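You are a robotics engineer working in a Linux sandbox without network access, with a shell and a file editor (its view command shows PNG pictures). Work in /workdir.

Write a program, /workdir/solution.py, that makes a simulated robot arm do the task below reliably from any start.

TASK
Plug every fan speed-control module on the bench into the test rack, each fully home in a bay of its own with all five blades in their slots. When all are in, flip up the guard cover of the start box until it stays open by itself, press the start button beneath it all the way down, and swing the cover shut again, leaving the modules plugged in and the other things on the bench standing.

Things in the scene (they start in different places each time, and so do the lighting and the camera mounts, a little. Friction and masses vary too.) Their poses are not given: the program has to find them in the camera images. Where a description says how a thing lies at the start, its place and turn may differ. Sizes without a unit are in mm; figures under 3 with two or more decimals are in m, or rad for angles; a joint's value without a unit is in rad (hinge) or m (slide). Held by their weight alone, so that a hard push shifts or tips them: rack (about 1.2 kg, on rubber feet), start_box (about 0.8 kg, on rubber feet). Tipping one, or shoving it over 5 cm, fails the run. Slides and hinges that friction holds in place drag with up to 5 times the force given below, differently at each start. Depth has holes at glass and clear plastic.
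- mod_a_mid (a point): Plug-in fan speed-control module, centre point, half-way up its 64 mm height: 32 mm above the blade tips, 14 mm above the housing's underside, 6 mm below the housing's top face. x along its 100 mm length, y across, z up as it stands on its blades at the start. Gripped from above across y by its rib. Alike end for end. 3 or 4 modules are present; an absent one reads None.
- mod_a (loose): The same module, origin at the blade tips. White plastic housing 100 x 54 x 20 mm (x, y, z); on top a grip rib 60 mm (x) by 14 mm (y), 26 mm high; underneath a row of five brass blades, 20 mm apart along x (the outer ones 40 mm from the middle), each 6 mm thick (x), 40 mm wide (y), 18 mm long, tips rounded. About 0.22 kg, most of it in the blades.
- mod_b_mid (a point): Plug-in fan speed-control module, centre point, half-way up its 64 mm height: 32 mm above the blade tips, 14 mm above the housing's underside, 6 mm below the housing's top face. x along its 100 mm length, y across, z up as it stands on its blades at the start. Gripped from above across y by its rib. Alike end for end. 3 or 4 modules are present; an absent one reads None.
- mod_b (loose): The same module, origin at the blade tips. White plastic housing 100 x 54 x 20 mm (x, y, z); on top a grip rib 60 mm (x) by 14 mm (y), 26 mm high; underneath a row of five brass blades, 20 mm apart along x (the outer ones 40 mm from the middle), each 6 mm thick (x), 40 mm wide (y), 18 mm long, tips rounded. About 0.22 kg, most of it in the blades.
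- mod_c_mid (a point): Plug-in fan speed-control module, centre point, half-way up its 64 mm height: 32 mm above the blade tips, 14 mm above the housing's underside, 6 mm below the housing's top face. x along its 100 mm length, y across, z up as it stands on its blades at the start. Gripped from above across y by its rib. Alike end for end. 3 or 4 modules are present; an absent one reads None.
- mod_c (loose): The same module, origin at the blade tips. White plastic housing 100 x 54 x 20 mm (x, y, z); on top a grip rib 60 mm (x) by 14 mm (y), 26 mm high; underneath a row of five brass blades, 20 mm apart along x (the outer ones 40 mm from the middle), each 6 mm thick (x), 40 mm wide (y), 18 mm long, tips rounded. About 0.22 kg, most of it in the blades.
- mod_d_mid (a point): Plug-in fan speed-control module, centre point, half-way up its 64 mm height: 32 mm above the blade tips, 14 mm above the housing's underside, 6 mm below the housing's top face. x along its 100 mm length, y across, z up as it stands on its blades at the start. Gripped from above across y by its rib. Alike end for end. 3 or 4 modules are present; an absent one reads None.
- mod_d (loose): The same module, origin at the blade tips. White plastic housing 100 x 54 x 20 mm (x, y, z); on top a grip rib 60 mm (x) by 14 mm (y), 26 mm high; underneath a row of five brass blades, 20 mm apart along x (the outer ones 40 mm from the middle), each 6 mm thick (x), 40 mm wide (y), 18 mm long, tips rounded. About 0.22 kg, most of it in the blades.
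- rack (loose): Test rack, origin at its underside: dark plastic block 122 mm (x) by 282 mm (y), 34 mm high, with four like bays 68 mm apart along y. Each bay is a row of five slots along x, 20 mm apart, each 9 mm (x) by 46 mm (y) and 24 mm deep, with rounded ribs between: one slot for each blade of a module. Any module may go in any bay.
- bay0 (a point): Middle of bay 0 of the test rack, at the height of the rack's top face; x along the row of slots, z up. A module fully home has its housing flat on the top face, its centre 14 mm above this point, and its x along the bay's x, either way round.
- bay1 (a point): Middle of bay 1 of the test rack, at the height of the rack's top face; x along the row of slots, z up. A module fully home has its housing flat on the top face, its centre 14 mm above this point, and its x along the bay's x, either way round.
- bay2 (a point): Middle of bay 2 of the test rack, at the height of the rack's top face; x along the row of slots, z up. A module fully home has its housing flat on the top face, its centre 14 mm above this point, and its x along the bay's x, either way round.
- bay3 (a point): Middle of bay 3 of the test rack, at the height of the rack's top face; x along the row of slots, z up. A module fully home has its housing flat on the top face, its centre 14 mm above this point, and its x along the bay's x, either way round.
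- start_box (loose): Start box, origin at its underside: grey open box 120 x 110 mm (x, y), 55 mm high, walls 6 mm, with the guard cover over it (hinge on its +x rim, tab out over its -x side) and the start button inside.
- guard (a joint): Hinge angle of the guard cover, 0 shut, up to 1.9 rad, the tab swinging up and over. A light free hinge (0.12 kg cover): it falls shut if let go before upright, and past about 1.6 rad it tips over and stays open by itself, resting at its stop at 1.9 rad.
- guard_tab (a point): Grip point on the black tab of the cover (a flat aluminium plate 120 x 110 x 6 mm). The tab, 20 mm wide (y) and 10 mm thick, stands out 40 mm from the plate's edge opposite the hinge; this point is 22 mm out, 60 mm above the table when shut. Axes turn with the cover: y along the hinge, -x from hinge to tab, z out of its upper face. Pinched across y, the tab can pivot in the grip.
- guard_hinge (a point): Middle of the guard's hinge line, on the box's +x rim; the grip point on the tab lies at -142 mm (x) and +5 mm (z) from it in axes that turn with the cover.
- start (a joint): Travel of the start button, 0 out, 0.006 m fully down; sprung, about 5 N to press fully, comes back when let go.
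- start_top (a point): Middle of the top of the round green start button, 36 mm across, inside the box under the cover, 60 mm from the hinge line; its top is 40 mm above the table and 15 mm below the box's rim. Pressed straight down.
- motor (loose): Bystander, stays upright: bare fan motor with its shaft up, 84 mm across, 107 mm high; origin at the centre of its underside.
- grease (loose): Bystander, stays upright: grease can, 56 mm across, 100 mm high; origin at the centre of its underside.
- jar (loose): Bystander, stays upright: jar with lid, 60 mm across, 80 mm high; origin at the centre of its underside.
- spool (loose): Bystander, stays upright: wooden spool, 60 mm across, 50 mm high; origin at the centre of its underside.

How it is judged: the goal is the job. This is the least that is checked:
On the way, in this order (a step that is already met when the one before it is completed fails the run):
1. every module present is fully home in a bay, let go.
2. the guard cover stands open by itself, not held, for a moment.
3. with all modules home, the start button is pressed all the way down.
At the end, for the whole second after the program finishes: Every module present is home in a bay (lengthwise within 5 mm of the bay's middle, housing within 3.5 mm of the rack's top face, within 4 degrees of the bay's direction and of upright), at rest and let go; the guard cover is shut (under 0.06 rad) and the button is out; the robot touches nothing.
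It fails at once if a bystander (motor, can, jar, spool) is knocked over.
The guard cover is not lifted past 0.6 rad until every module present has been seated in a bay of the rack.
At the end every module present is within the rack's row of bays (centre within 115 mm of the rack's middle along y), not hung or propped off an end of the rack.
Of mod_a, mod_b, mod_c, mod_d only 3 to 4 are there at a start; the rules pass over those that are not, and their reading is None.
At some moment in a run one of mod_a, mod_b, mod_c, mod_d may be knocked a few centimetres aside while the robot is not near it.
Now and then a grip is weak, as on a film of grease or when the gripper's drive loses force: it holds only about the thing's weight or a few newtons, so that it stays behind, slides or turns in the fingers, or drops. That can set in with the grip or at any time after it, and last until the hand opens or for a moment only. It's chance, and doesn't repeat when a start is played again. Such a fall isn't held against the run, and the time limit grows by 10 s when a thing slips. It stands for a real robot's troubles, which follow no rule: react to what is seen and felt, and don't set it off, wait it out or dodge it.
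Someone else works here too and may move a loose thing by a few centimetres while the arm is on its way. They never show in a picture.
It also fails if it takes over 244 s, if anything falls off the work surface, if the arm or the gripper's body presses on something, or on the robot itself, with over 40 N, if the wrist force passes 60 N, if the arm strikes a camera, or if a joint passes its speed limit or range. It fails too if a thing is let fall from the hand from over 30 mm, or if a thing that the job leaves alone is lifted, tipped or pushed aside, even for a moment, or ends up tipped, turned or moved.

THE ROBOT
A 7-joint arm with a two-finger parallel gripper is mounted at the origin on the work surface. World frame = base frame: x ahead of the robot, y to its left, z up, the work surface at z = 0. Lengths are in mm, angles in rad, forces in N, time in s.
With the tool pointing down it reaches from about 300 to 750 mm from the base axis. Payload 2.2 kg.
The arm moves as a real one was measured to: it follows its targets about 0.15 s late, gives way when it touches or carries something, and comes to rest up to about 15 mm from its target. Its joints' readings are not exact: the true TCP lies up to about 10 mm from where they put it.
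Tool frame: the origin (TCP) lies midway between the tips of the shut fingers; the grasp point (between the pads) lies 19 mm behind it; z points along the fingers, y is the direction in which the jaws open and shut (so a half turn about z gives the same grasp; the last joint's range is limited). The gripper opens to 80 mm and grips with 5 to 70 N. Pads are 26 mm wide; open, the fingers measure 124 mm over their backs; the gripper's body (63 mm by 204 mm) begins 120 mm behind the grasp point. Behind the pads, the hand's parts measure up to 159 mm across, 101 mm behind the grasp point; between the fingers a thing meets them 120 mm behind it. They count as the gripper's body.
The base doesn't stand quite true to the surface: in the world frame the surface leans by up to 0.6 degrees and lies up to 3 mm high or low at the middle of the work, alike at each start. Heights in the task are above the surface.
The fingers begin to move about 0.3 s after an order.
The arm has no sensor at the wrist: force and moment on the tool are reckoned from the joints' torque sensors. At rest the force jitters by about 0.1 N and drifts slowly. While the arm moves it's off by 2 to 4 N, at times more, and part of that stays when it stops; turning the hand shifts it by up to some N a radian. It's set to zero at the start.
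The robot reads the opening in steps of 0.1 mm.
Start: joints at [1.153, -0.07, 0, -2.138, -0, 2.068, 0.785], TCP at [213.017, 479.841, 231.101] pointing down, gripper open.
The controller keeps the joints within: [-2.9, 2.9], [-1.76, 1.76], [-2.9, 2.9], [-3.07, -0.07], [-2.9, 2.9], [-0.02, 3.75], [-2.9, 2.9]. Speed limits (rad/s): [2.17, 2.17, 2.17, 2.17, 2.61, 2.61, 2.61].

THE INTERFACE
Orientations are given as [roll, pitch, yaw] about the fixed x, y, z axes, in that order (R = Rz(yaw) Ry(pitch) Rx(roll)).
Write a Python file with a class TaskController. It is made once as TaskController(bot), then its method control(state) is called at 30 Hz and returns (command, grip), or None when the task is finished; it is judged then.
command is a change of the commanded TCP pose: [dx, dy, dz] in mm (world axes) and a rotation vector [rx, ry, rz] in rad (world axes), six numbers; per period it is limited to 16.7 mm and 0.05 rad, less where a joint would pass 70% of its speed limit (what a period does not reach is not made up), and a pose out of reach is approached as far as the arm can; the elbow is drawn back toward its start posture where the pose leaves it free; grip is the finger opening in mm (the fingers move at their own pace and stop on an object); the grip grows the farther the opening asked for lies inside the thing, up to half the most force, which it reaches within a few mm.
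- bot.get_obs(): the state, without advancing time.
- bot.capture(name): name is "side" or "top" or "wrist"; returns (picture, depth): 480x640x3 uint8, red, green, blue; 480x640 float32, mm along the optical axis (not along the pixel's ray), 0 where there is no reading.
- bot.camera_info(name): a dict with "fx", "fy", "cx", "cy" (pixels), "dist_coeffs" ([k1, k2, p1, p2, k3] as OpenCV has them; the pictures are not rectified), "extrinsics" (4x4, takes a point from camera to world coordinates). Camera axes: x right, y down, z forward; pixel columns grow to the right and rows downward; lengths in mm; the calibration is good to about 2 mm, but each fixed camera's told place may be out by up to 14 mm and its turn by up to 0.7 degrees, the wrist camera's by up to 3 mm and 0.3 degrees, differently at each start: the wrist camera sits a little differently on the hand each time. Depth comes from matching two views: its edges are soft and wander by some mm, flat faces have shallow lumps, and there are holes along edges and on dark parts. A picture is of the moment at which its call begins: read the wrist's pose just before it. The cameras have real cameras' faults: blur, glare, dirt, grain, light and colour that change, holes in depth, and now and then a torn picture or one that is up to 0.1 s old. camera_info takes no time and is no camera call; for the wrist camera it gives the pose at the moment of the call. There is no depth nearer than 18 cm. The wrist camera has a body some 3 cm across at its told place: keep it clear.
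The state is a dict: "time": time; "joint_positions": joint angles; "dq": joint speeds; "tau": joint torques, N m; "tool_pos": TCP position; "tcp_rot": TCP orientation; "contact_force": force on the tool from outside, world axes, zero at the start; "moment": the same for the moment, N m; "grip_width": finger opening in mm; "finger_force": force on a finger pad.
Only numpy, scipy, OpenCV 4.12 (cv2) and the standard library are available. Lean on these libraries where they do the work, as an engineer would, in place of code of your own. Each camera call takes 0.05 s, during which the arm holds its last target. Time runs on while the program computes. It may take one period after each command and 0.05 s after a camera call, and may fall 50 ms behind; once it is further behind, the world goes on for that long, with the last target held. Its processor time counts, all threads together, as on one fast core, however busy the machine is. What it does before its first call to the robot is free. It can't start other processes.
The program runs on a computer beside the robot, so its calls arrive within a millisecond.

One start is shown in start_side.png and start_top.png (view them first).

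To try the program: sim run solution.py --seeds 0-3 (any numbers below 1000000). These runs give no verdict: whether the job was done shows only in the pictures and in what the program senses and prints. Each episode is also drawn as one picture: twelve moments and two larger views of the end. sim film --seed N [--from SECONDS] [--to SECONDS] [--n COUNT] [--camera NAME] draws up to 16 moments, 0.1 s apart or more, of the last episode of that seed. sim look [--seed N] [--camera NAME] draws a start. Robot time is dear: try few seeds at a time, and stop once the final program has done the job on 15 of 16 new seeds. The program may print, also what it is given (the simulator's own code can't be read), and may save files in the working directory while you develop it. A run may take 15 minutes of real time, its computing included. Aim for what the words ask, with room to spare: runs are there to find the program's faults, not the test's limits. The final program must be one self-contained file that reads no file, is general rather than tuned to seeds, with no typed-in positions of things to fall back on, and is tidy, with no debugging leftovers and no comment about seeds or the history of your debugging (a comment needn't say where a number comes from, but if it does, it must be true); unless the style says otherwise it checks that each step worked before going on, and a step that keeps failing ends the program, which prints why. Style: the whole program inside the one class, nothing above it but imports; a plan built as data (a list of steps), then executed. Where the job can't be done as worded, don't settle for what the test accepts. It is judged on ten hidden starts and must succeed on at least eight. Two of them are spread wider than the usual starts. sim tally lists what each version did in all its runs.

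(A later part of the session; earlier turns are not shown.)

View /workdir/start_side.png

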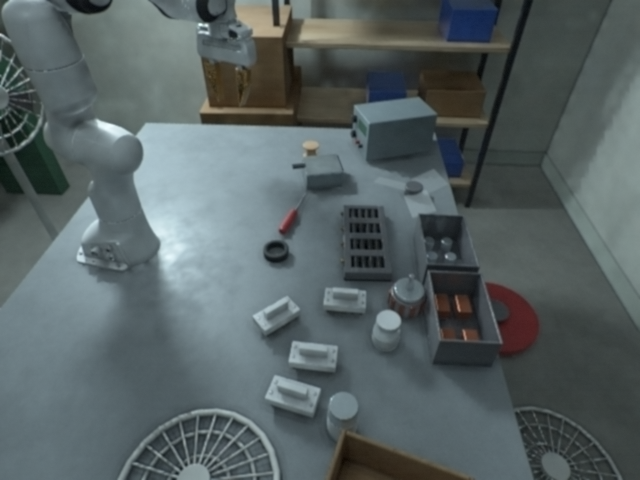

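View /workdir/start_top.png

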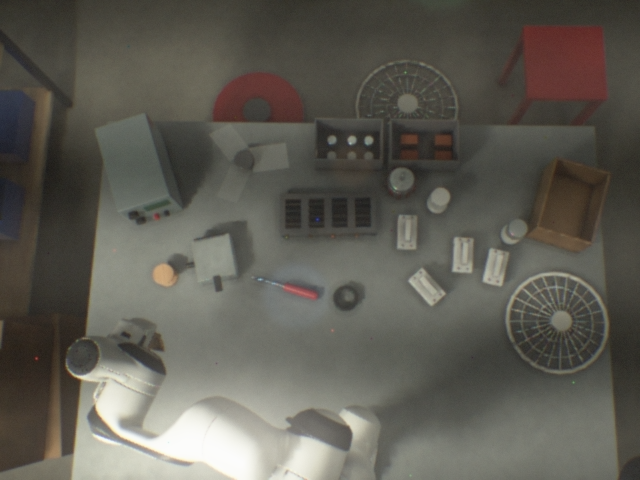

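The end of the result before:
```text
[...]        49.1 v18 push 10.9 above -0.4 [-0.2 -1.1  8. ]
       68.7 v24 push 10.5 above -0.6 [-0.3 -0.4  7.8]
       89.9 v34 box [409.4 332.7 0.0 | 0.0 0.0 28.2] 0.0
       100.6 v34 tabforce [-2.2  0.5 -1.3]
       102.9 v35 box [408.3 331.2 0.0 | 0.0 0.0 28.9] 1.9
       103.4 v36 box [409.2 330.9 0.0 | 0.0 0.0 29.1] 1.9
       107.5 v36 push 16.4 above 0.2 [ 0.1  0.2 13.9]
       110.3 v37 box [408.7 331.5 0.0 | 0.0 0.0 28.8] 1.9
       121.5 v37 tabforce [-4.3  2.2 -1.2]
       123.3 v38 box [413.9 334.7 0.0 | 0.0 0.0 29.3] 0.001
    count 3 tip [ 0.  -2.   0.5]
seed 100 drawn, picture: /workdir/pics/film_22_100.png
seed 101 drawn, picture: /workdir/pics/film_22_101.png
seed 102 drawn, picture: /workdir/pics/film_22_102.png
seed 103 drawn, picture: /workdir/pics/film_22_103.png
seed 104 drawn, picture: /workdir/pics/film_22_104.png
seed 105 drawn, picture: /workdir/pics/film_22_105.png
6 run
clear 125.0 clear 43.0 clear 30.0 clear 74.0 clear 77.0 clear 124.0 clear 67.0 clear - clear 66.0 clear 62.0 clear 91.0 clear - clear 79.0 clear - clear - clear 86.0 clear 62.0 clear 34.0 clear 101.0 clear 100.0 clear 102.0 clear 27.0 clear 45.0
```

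```bash
cd /workdir; sim tally | tail -2; cat > ends.py <<'E'
import cv2,glob,sys,os,numpy as np
im=[]
for s in sys.argv[1:]:
    i=cv2.imread(max(glob.glob(f'pics/film_*_{s}.png'),key=os.path.getmtime))[780:1020,660:1140]; i=cv2.resize(i,None,fx=1.3,fy=1.3); cv2.putText(i,s,(5,25),0,.8,(0,255,255),2); im.append(i)
while len(im)%3: im.append(im[0]*0)
cv2.imwrite('m.png',np.vstack([np.hstack(im[k:k+3]) for k in range(0,len(im),3)]))
E
python3 ends.py 100 101 102 103 104 105; sed -n '/seed 102: /,/seed 103: /p' o.txt | grep -E 'held|mod ' ; cat solution.py
```

View /workdir/m.png

```text
version 10, dev.py: 6 runs, on seeds 100-105; peak wrist force 17 N, highest fall 0 mm, largest shift of a thing to be left alone 0 mm
The program as it stands hasn't run.
       18.2 v7 mod [616.7 -178.3 38.1 | 0.1 -0.2 -49.4] [620.4 -178.8 38.4 | 0.0 0.0 -46.2] clear 66.0
       29.9 v12 mod [622.0 -178.0 38.1 | -0.3 -0.0 -48.8] [623.9 -178.0 38.2 | 0.0 0.0 -46.2] clear 62.0
       34.9 v14 held [0.6 0.8 -4.6 | 0.0 -0.8 -0.0] 11.7 35.0
       37.5 v15 held [0.4 0.8 -4.6 | -0.0 -0.7 -0.0] 11.7 35.0
       39.6 v16 held [0.8 0.8 -4.6 | -0.0 -0.8 0.0] 11.7 35.0
       46.8 v18 mod [536.2 -306.3 38.1 | -0.5 0.0 -49.7] [536.1 -306.1 38.3 | 0.0 0.0 -49.9] clear 91.0
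       52.3 v20 held [-0.2 0.7 -7.1 | 0.0 -0.8 0.0] 11.6 35.0
       55.3 v21 held [-0.3 0.8 -7.1 | 0.0 -0.7 -0.0] 11.6 35.0
       57.1 v22 held [-0.0 0.7 -7.2 | 0.0 -0.9 0.0] 11.6 35.0
       64.3 v24 mod [391.0 -311.7 38.4 | -0.2 -0.1 -56.3] [392.8 -311.2 38.4 | 0.0 0.0 -56.8] clear -
       70.0 v26 held [0.4 0.8 -6.1 | -0.0 -0.9 0.0] 11.8 30.5
       73.0 v27 held [0.3 0.8 -6.2 | -0.0 -1.0 0.0] 11.8 30.5
       75.1 v28 held [0.6 0.8 -6.1 | -0.0 -1.0 -0.0] 11.8 30.5
from collections import deque
from types import SimpleNamespace

import cv2
import numpy as np
from scipy import ndimage
from scipy.optimize import least_squares
from scipy.spatial.transform import Rotation


class TaskController:
    """Plugs the modules into the rack, then opens the guard, presses start and shuts the guard.

    Everything is found in the wrist camera's depth pictures. Poses are 4x4 matrices (mm) in a
    frame that is levelled on the bench top at every look, each with z up:
      hand    at the TCP, x toward the wrist camera
      module  at the middle of the housing's top face
      rack    at the middle of its top face
      box     at the middle of its underside, x toward the hinge

    Steps are generators that set self.target and self.grip and yield once per control period.
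    """

    class Failed(Exception):
        """A step did not work; the message says why."""

    # The things
    HOUSING_HALF = (50.0, 27.0)
    HOUSING_THICK = 20.0
    BLADE_LENGTH = 18.0
    RIB_HEIGHT = 26.0
    RIB_WIDTH = 14.0
    RIB_LENGTH = 60.0
    MODULE_COUNTS = (3, 4)
    RACK_HALF = (61.0, 141.0)
    RACK_TOP = 34.0
    BAYS = (102.0, 34.0, -34.0, -102.0)
    BOX_HALF = (60.0, 55.0)
    COVER_TOP = 62.0
    HINGE = (60.0, 0.0, 55.0)
    TAB_WIDTH = 20.0
    TAB_THICK = 10.0
    GUARD_STOP = 1.9
    BUTTON_TOP = 40.0
    BUTTON_TRAVEL = 6.0

    # How they are handled
    TIP_GAP = 4.0                    # fingertips above the housing of a gripped module
    MAX_LEAN = 0.45
    TOPPLED = 1.0                    # tilt beyond which a module lies on its side
    RIB_OPENING = 30.0
    TAB_OPENING = 44.0
    # Where the tab pivots between the pads: its distance from the hinge, its height above the
    # fingertips, and how far per radian it rolls along the tab.
    PINCH_SHUT = (146.0, 13.0, 2.0)
    PINCH_OPEN = (143.0, 9.0, 3.0)
    CARRY_Z = 105.0
    HOVER_Z = 140.0
    ABOVE_ALL_Z = 175.0
    ABOVE_GUARD_Z = 250.0
    SURVEY_Z = 280.0
    VIEWPOINTS = ((390, 0.6), (390, -0.1), (390, -0.8),                # radius and azimuth
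                  (590, -0.75), (590, -0.3), (590, 0.2), (590, 0.7))

    # The arm
    PERIOD = 1 / 30
    LAG_PERIODS = 5
    TRIM_GAIN = 1.0
    SLACK_GAIN = 700.0
    TRIM_LIMIT = np.array([12.0, 12.0, 12.0, 0.1, 0.1, 0.1])
    FORCE_LIMIT = 30.0
    REACH = (250.0, 800.0)
    TOOL_FLIP = np.diag([1.0, -1.0, -1.0])
    LINKS = ((0, 333, 0), (0, 0, -1), (0, 316, 1), (82.5, 0, 1),       # length, offset, and
             (-82.5, 384, -1), (0, 0, 1), (88, 107, 1))                # twist in quarter turns
    ARM_LENGTH = 719.0
    HAND_LENGTH = 312.0
    JOINT_STIFFNESS = np.diag([40.0, 30.0, 50.0, 25.0, 35.0, 25.0, 10.0])      # N m / rad
    FLANGE_STIFFNESS = np.diag([750e-6] * 3 + [15.0] * 3)                      # N m / mm^2, N m / rad
    JOINT_FRICTION = np.array([0.5, 1.0, 0.5, 0.8, 0.7, 0.7, 0.42])            # N m

    # The height map of the bench, indexed [x, y]
    CELL = 2.0
    MAP_ORIGIN = np.array([0.0, -800.0])
    MAP_SHAPE = (450, 800)

    # ------------------------------------------------------------------ plan

    def __init__(self, bot):
        cv2.setNumThreads(1)
        self.bot = bot
        self.state = bot.get_obs()
        self.init_camera()

        self.level = np.zeros(3)     # levelling turn, in axes that swing with the arm
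        self.floor = 0.0             # height of the bench as the arm reckons it
        self.target = self.hand()
        self.sent = self.to_robot(self.target)
        self.recent = deque([self.target] * 2 * self.LAG_PERIODS, 2 * self.LAG_PERIODS)
        self.trim = np.zeros(6)
        self.slack = np.zeros(7)     # share of each joint's friction that is being made up for
        self.tracking = True         # off while the hand bears on something
        self.forces = deque([0.0], 5)
        self.resting_force = 0.0
        self.grip = self.RIB_OPENING

        self.heights = np.full(self.MAP_SHAPE, np.nan, np.float32)
        self.slant = np.full(self.MAP_SHAPE, np.inf)    # how far aside of each cell the camera was
        self.rack = None
        self.rack_in_doubt = False
        self.box = None
        self.guard_angle = 0.0
        self.module_count = 0
        self.picked_at = None        # hand pose at which the held module was gripped
        self.tip_offsets = []        # where the camera places the fingertips, in the hand frame

        self.runner = self.run()

    def run(self):
        if (yield from self.execute([("survey the bench", self.survey, (), 3)])):
            yield from self.execute(self.build_plan())

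    def build_plan(self):
        """The job for the surveyed bench, as a list of (name, step, arguments, tries)."""
        plan = [(f"plug in module {n}", self.plug_until, (n,), 5) for n in range(1, self.module_count + 1)]
        return plan + [("confirm that no module is left", self.confirm_modules, (), 4),
                       ("open the guard", self.open_guard, (), 4),
                       ("press start", self.press_start, (), 3),
                       ("shut the guard", self.shut_guard, (), 4)]

    def execute(self, plan):
        """Run the steps in order, retrying each; returns whether all of them worked."""
        for name, step, arguments, tries in plan:
            for attempt in range(1, tries + 1):
                try:
                    for _ in step(*arguments):
                        yield
                        if np.linalg.norm(self.state["contact_force"]) > self.FORCE_LIMIT:
                            raise self.Failed("the hand pressed too hard on something")
                    self.report(f"{name}: done")
                    break
                except self.Failed as why:
                    self.report(f"{name}, try {attempt}: {why}")
                    yield from self.recover()
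                    if attempt == tries:
                        self.report(f"stopping, could not {name}: {why}")
                        return False
        return True

    def report(self, text):
        print(f"{self.state['time']:6.1f} s  {text}")

    def control(self, state):
        self.state = state
        self.forces.append(state["contact_force"][2])
        try:
            next(self.runner)
        except StopIteration:
            return None
        return self.servo(), self.grip

    # ------------------------------------------------------------------ steps: modules

    def survey(self):
        """Map the arm's reach from above and find the rack, the box and the modules."""
        yield from self.sweep()
        self.rack = self.match_rack(self.overview(), None)
        self.box = self.match_box(self.overview(), None)
        self.module_count = len(self.find_modules())
        if self.module_count not in self.MODULE_COUNTS:
            raise self.Failed(f"found {self.module_count} modules")

    def sweep(self, until_loose=False):
        """Look down all over the arm's reach, or only until a loose module turns up."""
        yield from self.rise(self.HOVER_Z)
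        for radius, azimuth in self.VIEWPOINTS:
            yield from self.move(self.pose(yaw=azimuth) @ self.pose(radius, 0, self.SURVEY_Z))
            yield from self.look()
            if until_loose and self.take_stock()[1]:
                return

    def plug_until(self, count):
        """Plug modules in until `count` of them, or all there are, sit home."""
        for _ in range(len(self.BAYS) + 1):
            if self.rack_in_doubt:
                yield from self.inspect_rack()
            free, loose = self.take_stock()
            if len(self.BAYS) - len(free) >= min(count, self.module_count):
                return
            if not loose:
                yield from self.sweep(until_loose=True)
                if not self.take_stock()[1]:
                    raise self.Failed("lost sight of a module")
                self.rack_in_doubt = True
                continue
            module = min(loose, key=lambda m: self.distance(m, self.rack))
            bay = self.choose_bay(free, module)
            yield from self.pick(module)
            yield from self.carry(self.rack @ self.pose(0, bay))
            yield from self.insert(bay)
            yield from self.inspect_rack()
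            if bay in self.take_stock()[0]:
                raise self.Failed("the module is not home")
        raise self.Failed("the modules do not stay home")

    def confirm_modules(self):
        """With a bay still empty, search the bench once more before the guard is touched."""
        if self.take_stock()[0]:
            yield from self.sweep()
            yield from self.inspect_rack()
            free, loose = self.take_stock()
            self.module_count = max(self.module_count, len(self.BAYS) - len(free) + len(loose))
            yield from self.plug_until(len(self.BAYS))

    def take_stock(self):
        """The bays that hold no module fully home, and the modules that are not home."""
        free, loose = list(self.BAYS), []
        for module in self.find_modules():
            x, y, z = self.into(self.rack, module[:3, 3])
            bay = min(self.BAYS, key=lambda b: abs(b - y))
            square = abs(module[:3, 0] @ self.rack[:3, 0]) > np.cos(0.12) and self.tilt(module) < 0.06
            if square and bay in free and abs(x) < 9 and abs(y - bay) < 12 and abs(z - self.HOUSING_THICK) < 2.5:
                free.remove(bay)
            else:
                loose.append(module)
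        return free, loose

    def choose_bay(self, free, module):
        """Far bays first, so that no module passes over another; from the rack itself, the nearest."""
        place = self.into(self.rack, module[:3, 3])
        choose = min if (np.abs(place[:2]) < self.RACK_HALF).all() else max
        return choose(free, key=lambda bay: abs(bay - place[1]))

    def inspect_module(self, module):
        """A module's pose from close above, following it if it has been moved."""
        self.grip = self.RIB_OPENING
        for _ in range(3):
            before = self.easier_way_round(module)
            yield from self.travel(self.upright(before, self.HOVER_Z) @ self.pose(-40))
            module = self.locate_module((yield from self.look()), before)
            if self.distance(before, module) < 20:
                break
        return module

    def stand_up(self, module):
        """Take a toppled module by the ends of its rib and set it on bare bench, nearly upright."""
        rib = module @ self.pose(z=18)
        grasp = self.easier_way_round(self.upright(rib, rib[2, 3] - 8) @ self.pose(yaw=np.pi / 2))
        self.grip = self.RIB_LENGTH + 18
        yield from self.move(self.upright(grasp, self.HOVER_Z))
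        yield from self.move(grasp @ self.pose(z=40), speed=90, guarded=True)
        yield from self.settle(1.5)
        yield from self.move(grasp, speed=50, guarded=True)
        yield from self.set_grip(0.0)
        self.check_grip(self.RIB_LENGTH, "missed the toppled module's rib")
        self.picked_at = grasp
        self.forget(module)
        yield from self.rise(self.ABOVE_ALL_Z, speed=120)

        axis = np.cross(module[:3, 2], [0, 0, 1]) / np.sin(self.tilt(module))
        above = self.shifted(self.upright(self.bare_spot(), self.ABOVE_ALL_Z), np.r_[0, 0, 0, 0.75 * axis])
        yield from self.move(above, speed=200)
        yield from self.move(self.pose(z=75 - self.ABOVE_ALL_Z) @ above, speed=120, guarded=True)
        yield from self.settle(2.0)
        yield from self.push_down(50.0, 6.0)
        yield from self.ease_off()
        yield from self.set_grip(self.RIB_LENGTH + 18)
        self.picked_at = None
        yield from self.rise(self.HOVER_Z, speed=120)
        return self.pose(*above[:2, 3], yaw=self.yaw(module))

    def bare_spot(self):
        """The nearest handy place with room for a module, turned as the hand is."""
        bare = self.morph(self.heights < 5, cv2.MORPH_CLOSE, 3)
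        room = cv2.distanceTransform(np.uint8(bare), cv2.DIST_L2, 5) * self.CELL
        spots = self.MAP_ORIGIN + self.CELL * np.argwhere(room >= min(80, room.max()))
        cost = np.linalg.norm(spots - self.target[:2, 3], axis=1)
        cost += 10 * np.maximum(np.abs(np.linalg.norm(spots, axis=1) - 520) - 100, 0)
        return self.pose(*spots[cost.argmin()], yaw=self.yaw(self.target))

    def forget(self, module):
        self.heights[self.footprint(self.upright(module, 0), np.add(self.HOUSING_HALF, 7))] = np.nan

    def pick(self, module):
        """Look closely at a module, grip its rib and lift it."""
        module = yield from self.inspect_module(module)
        if self.tilt(module) > self.TOPPLED:
            module = yield from self.stand_up(module)
            module = yield from self.inspect_module(module)
            if self.tilt(module) > self.TOPPLED:
                raise self.Failed("the module still lies on its side")
        grasp = self.rib_grasp(module)
        yield from self.move(grasp @ self.pose(z=75))
        yield from self.move(grasp @ self.pose(z=32), speed=90, guarded=True)
        yield from self.settle(2.0)
        view = yield from self.look(remember=False)
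        module = self.fit_outline(view, module, self.outline(self.HOUSING_HALF))
        grasp = self.rib_grasp(module)
        if np.linalg.norm(self.into(grasp, self.target[:3, 3])[:2]) > 3:
            yield from self.move(grasp @ self.pose(z=32), speed=60)
            yield from self.settle(2.0)
        yield from self.move(grasp, speed=60, guarded=True)
        yield from self.settle(1.5)
        self.picked_at = grasp
        yield from self.set_grip(0.0)
        self.check_grip(self.RIB_WIDTH, "missed the module's rib")
        if self.tilt(module) > 0.01:
            yield from self.move(grasp @ self.pose(z=25), speed=60)
        yield from self.move(self.upright(self.target, self.CARRY_Z), speed=100)
< truncated lines 325-815 >
...ose of the module, if the points' frame lies on a rib's top with a flat housing below."""
        x, y = np.abs(points[:, :2]).T
        housing = points[(x < 47) & (y < 24) & ((x > 34) | (y > 10))]
        if len(housing) < 120:
            return None
        plane, inliers = self.fit_plane(housing)
        module = self.plane_pose(plane)
        if inliers.mean() < 0.55 or abs(plane[2] * module[2, 2] + self.RIB_HEIGHT) > 4:
            return None
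        module[:3, 3] = -self.RIB_HEIGHT * module[:3, 2]
        return module

    def toppled_module(self, points):
        """Pose of the module, if the points' frame lies on a housing's side with the rib beside it."""
        x, y, _ = points.T
        half_width = self.HOUSING_HALF[1]
        for side in (-1, 1):
            rib = points[(np.abs(x) < 26) & (side * y > 15) & (side * y < 33)]
            if len(rib) < 60:
                continue
            (_, slope, height), inliers = self.fit_plane(rib)
            if inliers.mean() > 0.6 and abs(slope) < 0.3 and abs(height + half_width - self.RIB_WIDTH / 2) < 5:
                face = self.plane_pose((0, slope, 0)) @ self.pose(0, side * self.HOUSING_THICK / 2, -half_width)
                return self.shifted(face, [0, 0, 0, -side * np.pi / 2, 0, 0])
        return None

    def locate_module(self, view, guess):
        near = [m for m in self.take_stock()[1] if self.distance(m, guess) < 100]
        if not near:
            raise self.Failed("the module is no longer where it was")
        module = self.facing(min(near, key=lambda m: self.distance(m, guess)), guess[:3, 0])
        if self.tilt(module) > self.TOPPLED or self.distance(module, guess) > 30:
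            return module
        if self.tilt(module) < 0.04:
            module = self.upright(module, module[2, 3])
        return self.fit_outline(view, module, self.outline(self.HOUSING_HALF))

    def locate_held(self, view):
        """The gripped module's pose in the hand frame, from the end of it that the camera sees."""
        self.check_grip(self.RIB_WIDTH, "the module slipped out of the fingers")
        points = self.into(view.hand, view.points)
        x, y, z = points.T
        housing = points[(x > 18) & (x < 46) & (np.abs(y) > 11) & (np.abs(y) < 24) & (z > -30)]
        if len(housing) < 300:
            raise self.Failed("the module is not seen in the fingers")
        plane, _ = self.fit_plane(housing)
        if abs(plane[0]) > 0.2 or plane[2] < -17:
            raise self.Failed("the module has slid or turned in the fingers")
        held = self.fit_outline(view, view.hand @ self.plane_pose((plane[0], 0.0, plane[2])),
                                self.outline(self.HOUSING_HALF), turn=False)
        return np.linalg.inv(view.hand) @ held

    def match_rack(self, view, guess):
        evidence = self.evidence(view, self.RACK_TOP, 6)
        rack = self.match(evidence, [(0, self.RACK_HALF)], guess, np.pi, "rack")
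        return self.facing(self.pose(z=self.RACK_TOP) @ rack, rack[:3, 3] if guess is None else guess[:3, 0])

    def locate_rack(self, view):
        slot_ends = [(x + dx, bay + side * 23.0, 0.0, -side)
                     for bay in self.BAYS for side in (-1, 1) for x in range(-40, 41, 20) for dx in (-1, 1)]
        edges = np.vstack([self.outline(self.RACK_HALF), slot_ends])
        self.rack = self.fit_outline(view, self.match_rack(view, self.rack), edges)

    def match_box(self, view, guess):
        evidence = self.evidence(view, self.COVER_TOP, self.COVER_TOP - 9)
        return self.match(evidence, [(0, self.BOX_HALF), (-80, (20, self.TAB_WIDTH / 2))],
                          guess, 2 * np.pi, "start box")

    def locate_box(self, view):
        """The cover either lies shut or stands at its stop, where it reaches above all else."""
        points = self.into(self.box, view.points)
        x, y, z = points.T
        cover = points[(x > 20) & (x < 150) & (np.abs(y) < 90) & (z > 88) & (z < 160)]
        if len(cover) > 200:
            (slope_y, slope_z, _), inliers = self.fit_plane(cover[:, [1, 2, 0]])
            angle = np.pi / 2 + np.arctan(slope_z)
            if inliers.sum() > 200 and abs(angle - self.GUARD_STOP) < 0.2 and abs(slope_y) < 0.6:
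                self.guard_angle = self.GUARD_STOP
                self.locate_open_box(-np.arctan(slope_y))
                return
        lid = self.match_box(view, self.box) @ self.pose(z=self.COVER_TOP)
        edges = self.outline(self.BOX_HALF)
        lid = self.fit_outline(view, lid, edges[(edges[:, 0] < 50) & (np.abs(edges[:, 1]) > 16)])
        points = self.into(lid, view.points)
        (slope, _, _), _ = self.fit_plane(points[(np.abs(points[:, :2]) < 45).all(axis=1)])
        self.box, self.guard_angle = self.upright(lid, 0.0), max(0.0, -np.arctan(slope))

    def locate_open_box(self, turn):
        """The round button marks the middle of the box."""
        off = np.abs(self.heights - self.BUTTON_TOP)
        labels, _ = ndimage.label(ndimage.binary_closing(off < 3))
        buttons = []
        for label, window in enumerate(ndimage.find_objects(labels), 1):
            patch = self.map_points(window, labels[window] == label)[:, :2]
            if len(patch) > 120:
                middle, radius = cv2.minEnclosingCircle(patch.astype(np.float32))
                if 14 < radius < 22:
                    buttons.append(self.pose(*middle, yaw=self.yaw(self.box) + turn))
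        buttons = [button for button in buttons if self.distance(button, self.box) < 80]
        if not buttons:
            raise self.Failed("the start button is not seen")
        self.box = min(buttons, key=lambda button: self.distance(button, self.box))

    def evidence(self, view, level, below):
        """Map of +1 where a face is seen at a level, -1 where the camera sees down through that level."""
        evidence = np.zeros(self.MAP_SHAPE, np.float32)
        eye, z = view.camera[:3, 3], view.points[:, 2]
        low = view.points[z < below]
        evidence[self.cells(eye[:2] + (low[:, :2] - eye[:2]) * (eye[2] - level) / (eye[2] - low[:, 2:]))] = -1
        evidence[self.cells(view.points[np.abs(z - level) < 5, :2])] = 1
        return evidence

    def match(self, evidence, rectangles, guess, symmetry, name):
        """Place and turn at which a shape of (x, half size) rectangles best covers the evidence."""
        if guess is None:
            window, yaws = np.s_[0:, 0:], np.arange(0, symmetry, 0.06)
        else:
            window, yaws = self.window(guess[:2, 3], 240), self.yaw(guess) + np.linspace(-0.48, 0.48, 25)
        cell = 2 * self.CELL
        coarse = cv2.resize(evidence[window], None, fx=0.5, fy=0.5, interpolation=cv2.INTER_AREA)
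        corner = self.MAP_ORIGIN + self.CELL * (np.array([window[0].start, window[1].start]) + 0.5)
        places = corner + cell * np.moveaxis(np.indices(coarse.shape), 0, -1)
        allowed = self.in_reach(places)
        if guess is not None:
            allowed &= np.linalg.norm(places - guess[:2, 3], axis=2) < 90

        size = int(max(np.hypot(abs(x) + half[0], half[1]) for x, half in rectangles) / cell) + 4
        grid = cell * np.moveaxis(np.mgrid[-size:size + 1, -size:size + 1], 0, -1)
        best, best_score = None, 0.12
        for yaw in yaws:
            local = grid @ self.pose(yaw=yaw)[:2, :2]
            outside = np.min([(np.abs(local - [x, 0]) - half).max(axis=2) for x, half in rectangles], axis=0)
            template = np.clip(-outside / 2, -1, 1) * (outside < 12)
            scores = cv2.filter2D(coarse, -1, template / np.abs(template).sum(), borderType=cv2.BORDER_CONSTANT)
            scores *= allowed
            peak = np.unravel_index(scores.argmax(), scores.shape)
            if scores[peak] > best_score:
                best, best_score = self.pose(*places[peak], yaw=yaw), scores[peak]
        if best is None:
            raise self.Failed(f"the {name} is not seen")
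        return best

    def fit_outline(self, view, face, edges, turn=True):
        """Slide a face within its plane until its edges (x, y, outward normal) lie on depth steps."""
        for reach in (12.0, 8.0, 5.0):
            found, offsets = self.find_steps(view, face, edges, reach)
            x, y, nx, ny = edges[found].T
            if min(np.abs(nx).sum(), np.abs(ny).sum()) < 6:
                raise self.Failed("an outline is not where it was expected")
            design = np.column_stack([nx, ny, (x * ny - y * nx) / 50])[:, :3 if turn else 2]
            shift = least_squares(lambda s: design @ s - offsets, np.zeros(design.shape[1]),
                                  jac=lambda s: design.copy(), loss="soft_l1", f_scale=0.6).x
            face = face @ self.pose(shift[0], shift[1], yaw=shift[2] / 50 if turn else 0.0)
        return face

    def find_steps(self, view, face, edges, reach):
        """For each edge point, how far outward of it the depth falls away from the face."""
        drop = 12.0
        scan = np.arange(-reach - 2, reach, 0.3)
        flat = edges[:, None, :2] + scan[:, None] * edges[:, None, 2:]
        camera = np.linalg.inv(face) @ view.camera
        eye = camera[:3, 3]
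        image = self.into(camera, np.dstack([flat, np.zeros(flat.shape[:2])])) @ self.lens.T
        depth = cv2.remap(view.depth, (image[..., :2] / image[..., 2:]).astype(np.float32), None, cv2.INTER_NEAREST)
        height = np.where(depth > 0, eye[2] * (1 - depth / image[..., 2]), np.nan)

        index = np.arange(len(scan))
        last_on_face = np.maximum.accumulate(np.where(np.abs(height) < 2.5, index, -1), axis=1)
        last_hidden = np.maximum.accumulate(np.where(height < 4, -9, index), axis=1)
        fallen = (height < -drop) & (last_on_face > last_hidden + 8) & (last_on_face >= 0)
        found = fallen.any(axis=1)
        offsets = scan[fallen.argmax(axis=1)]
        # Where the camera sees the wall under an edge, the step shows farther out than the edge is.
        eye_out = ((eye[:2] - edges[:, :2]) * edges[:, 2:]).sum(axis=1) - offsets
        offsets -= np.maximum(eye_out, 0) * drop / eye[2]
        return found, offsets[found]

    def fit_plane(self, points):
        """Robust fit of z = a x + b y + c; returns (a, b, c) and which points lie on it."""
        if len(points) < 20:
            raise self.Failed("too little depth on a face")
        design, z = np.column_stack([points[:, :2], np.ones(len(points))]), points[:, 2]
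        triples = np.random.default_rng(0).integers(len(points), size=(60, 3))
        planes = (np.linalg.pinv(design[triples]) @ z[triples, None])[..., 0]
        some = np.s_[::1 + len(points) // 1500]
        plane = planes[np.minimum(np.abs(planes @ design[some].T - z[some]), 2.0).sum(axis=1).argmin()]
        for _ in range(3):
            inliers = np.abs(design @ plane - z) < 2.0
            plane = np.linalg.lstsq(design[inliers], z[inliers], rcond=None)[0]
        return plane, inliers

    # ------------------------------------------------------------------ the height map

    @staticmethod
    def morph(mask, operation, size):
        return cv2.morphologyEx(mask.astype(np.uint8), operation, np.ones((size, size), np.uint8)) > 0

    def cells(self, xy):
        index = np.rint((xy - self.MAP_ORIGIN) / self.CELL).astype(int)
        return tuple(np.clip(index[..., k], 0, self.MAP_SHAPE[k] - 1) for k in (0, 1))

    def window(self, xy, radius):
        return tuple(slice(low, high + 1) for low, high in zip(self.cells(xy - radius), self.cells(xy + radius)))

    def map_points(self, window, mask=True):
        heights = self.heights[window]
        mask = np.isfinite(heights) & mask
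        index = np.argwhere(mask) + [window[0].start, window[1].start]
        return np.column_stack([self.MAP_ORIGIN + self.CELL * index, heights[mask]])

    def footprint(self, pose, half):
        corners = self.out_of(pose, np.array([[1, 1, 0], [1, -1, 0], [-1, -1, 0], [-1, 1, 0]]) * [*half, 0.0])
        rows, columns = self.cells(corners[:, :2])
        polygon = np.column_stack([columns, rows]).astype(np.int32)
        return cv2.fillConvexPoly(np.zeros(self.MAP_SHAPE, np.uint8), polygon, 1) > 0

    # ------------------------------------------------------------------ geometry

    @staticmethod
    def pose(x=0.0, y=0.0, z=0.0, yaw=0.0, pitch=0.0):
        pose = np.eye(4)
        pose[:3, :3] = Rotation.from_euler("yz", [pitch, yaw]).as_matrix()
        pose[:3, 3] = x, y, z
        return pose

    @staticmethod
    def plane_pose(plane):
        """The frame on the plane z = a x + b y + c, over the origin, with its x over the x axis."""
        a, b, c = plane
        x, z = np.array([1.0, 0.0, a]), np.array([-a, -b, 1.0])
        axes = np.column_stack([x, np.cross(z, x), z])
        pose = np.eye(4)
        pose[:3, :3], pose[2, 3] = axes / np.linalg.norm(axes, axis=0), c
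        return pose

    @staticmethod
    def outline(half, spacing=2.0, inset=4.0):
        """Points round a rectangle, as rows of (x, y, outward normal)."""
        xs, ys = (np.linspace(inset - h, h - inset, int(2 * h / spacing) + 1) for h in half)
        return np.array([(x, side * half[1], 0, side) for side in (-1, 1) for x in xs]
                        + [(side * half[0], y, side, 0) for side in (-1, 1) for y in ys])

    @staticmethod
    def bezier(u):
        return np.stack([(1 - u) ** 3, 3 * u * (1 - u) ** 2, 3 * u * u * (1 - u), u ** 3], axis=-1)

    @staticmethod
    def difference(a, b):
        """Shift and rotation vector, in world axes, that take pose b to pose a."""
        return np.r_[a[:3, 3] - b[:3, 3], Rotation.from_matrix(a[:3, :3] @ b[:3, :3].T).as_rotvec()]

    @staticmethod
    def shifted(pose, change):
        result = pose.copy()
        result[:3, 3] += change[:3]
        result[:3, :3] = Rotation.from_rotvec(change[3:]).as_matrix() @ pose[:3, :3]
        return result

    @staticmethod
    def out_of(pose, points):
        pose = pose.astype(points.dtype)
        return points @ pose[:3, :3].T + pose[:3, 3]

    def into(self, pose, points):
        return self.out_of(np.linalg.inv(pose), points)

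    def upright(self, pose, z):
        return self.pose(pose[0, 3], pose[1, 3], z, self.yaw(pose))

    def facing(self, pose, direction):
        """The pose or its half turn, whichever has its x along a direction."""
        return pose if pose[:3, 0] @ direction >= 0 else pose @ self.pose(yaw=np.pi)

    def in_reach(self, xy):
        radius = np.linalg.norm(xy, axis=-1)
        return (radius > self.REACH[0]) & (radius < self.REACH[1])

    @staticmethod
    def tilt(pose):
        return np.arccos(min(pose[2, 2], 1.0))

    @staticmethod
    def distance(a, b):
        return np.linalg.norm(a[:2, 3] - b[:2, 3])

    @staticmethod
    def yaw(pose):
        return np.arctan2(pose[1, 0], pose[0, 0])

    @staticmethod
    def azimuth(point):
        return np.arctan2(point[1], point[0])

    @staticmethod
    def wrap(angle):
        return (angle + np.pi) % (2 * np.pi) - np.pi
```

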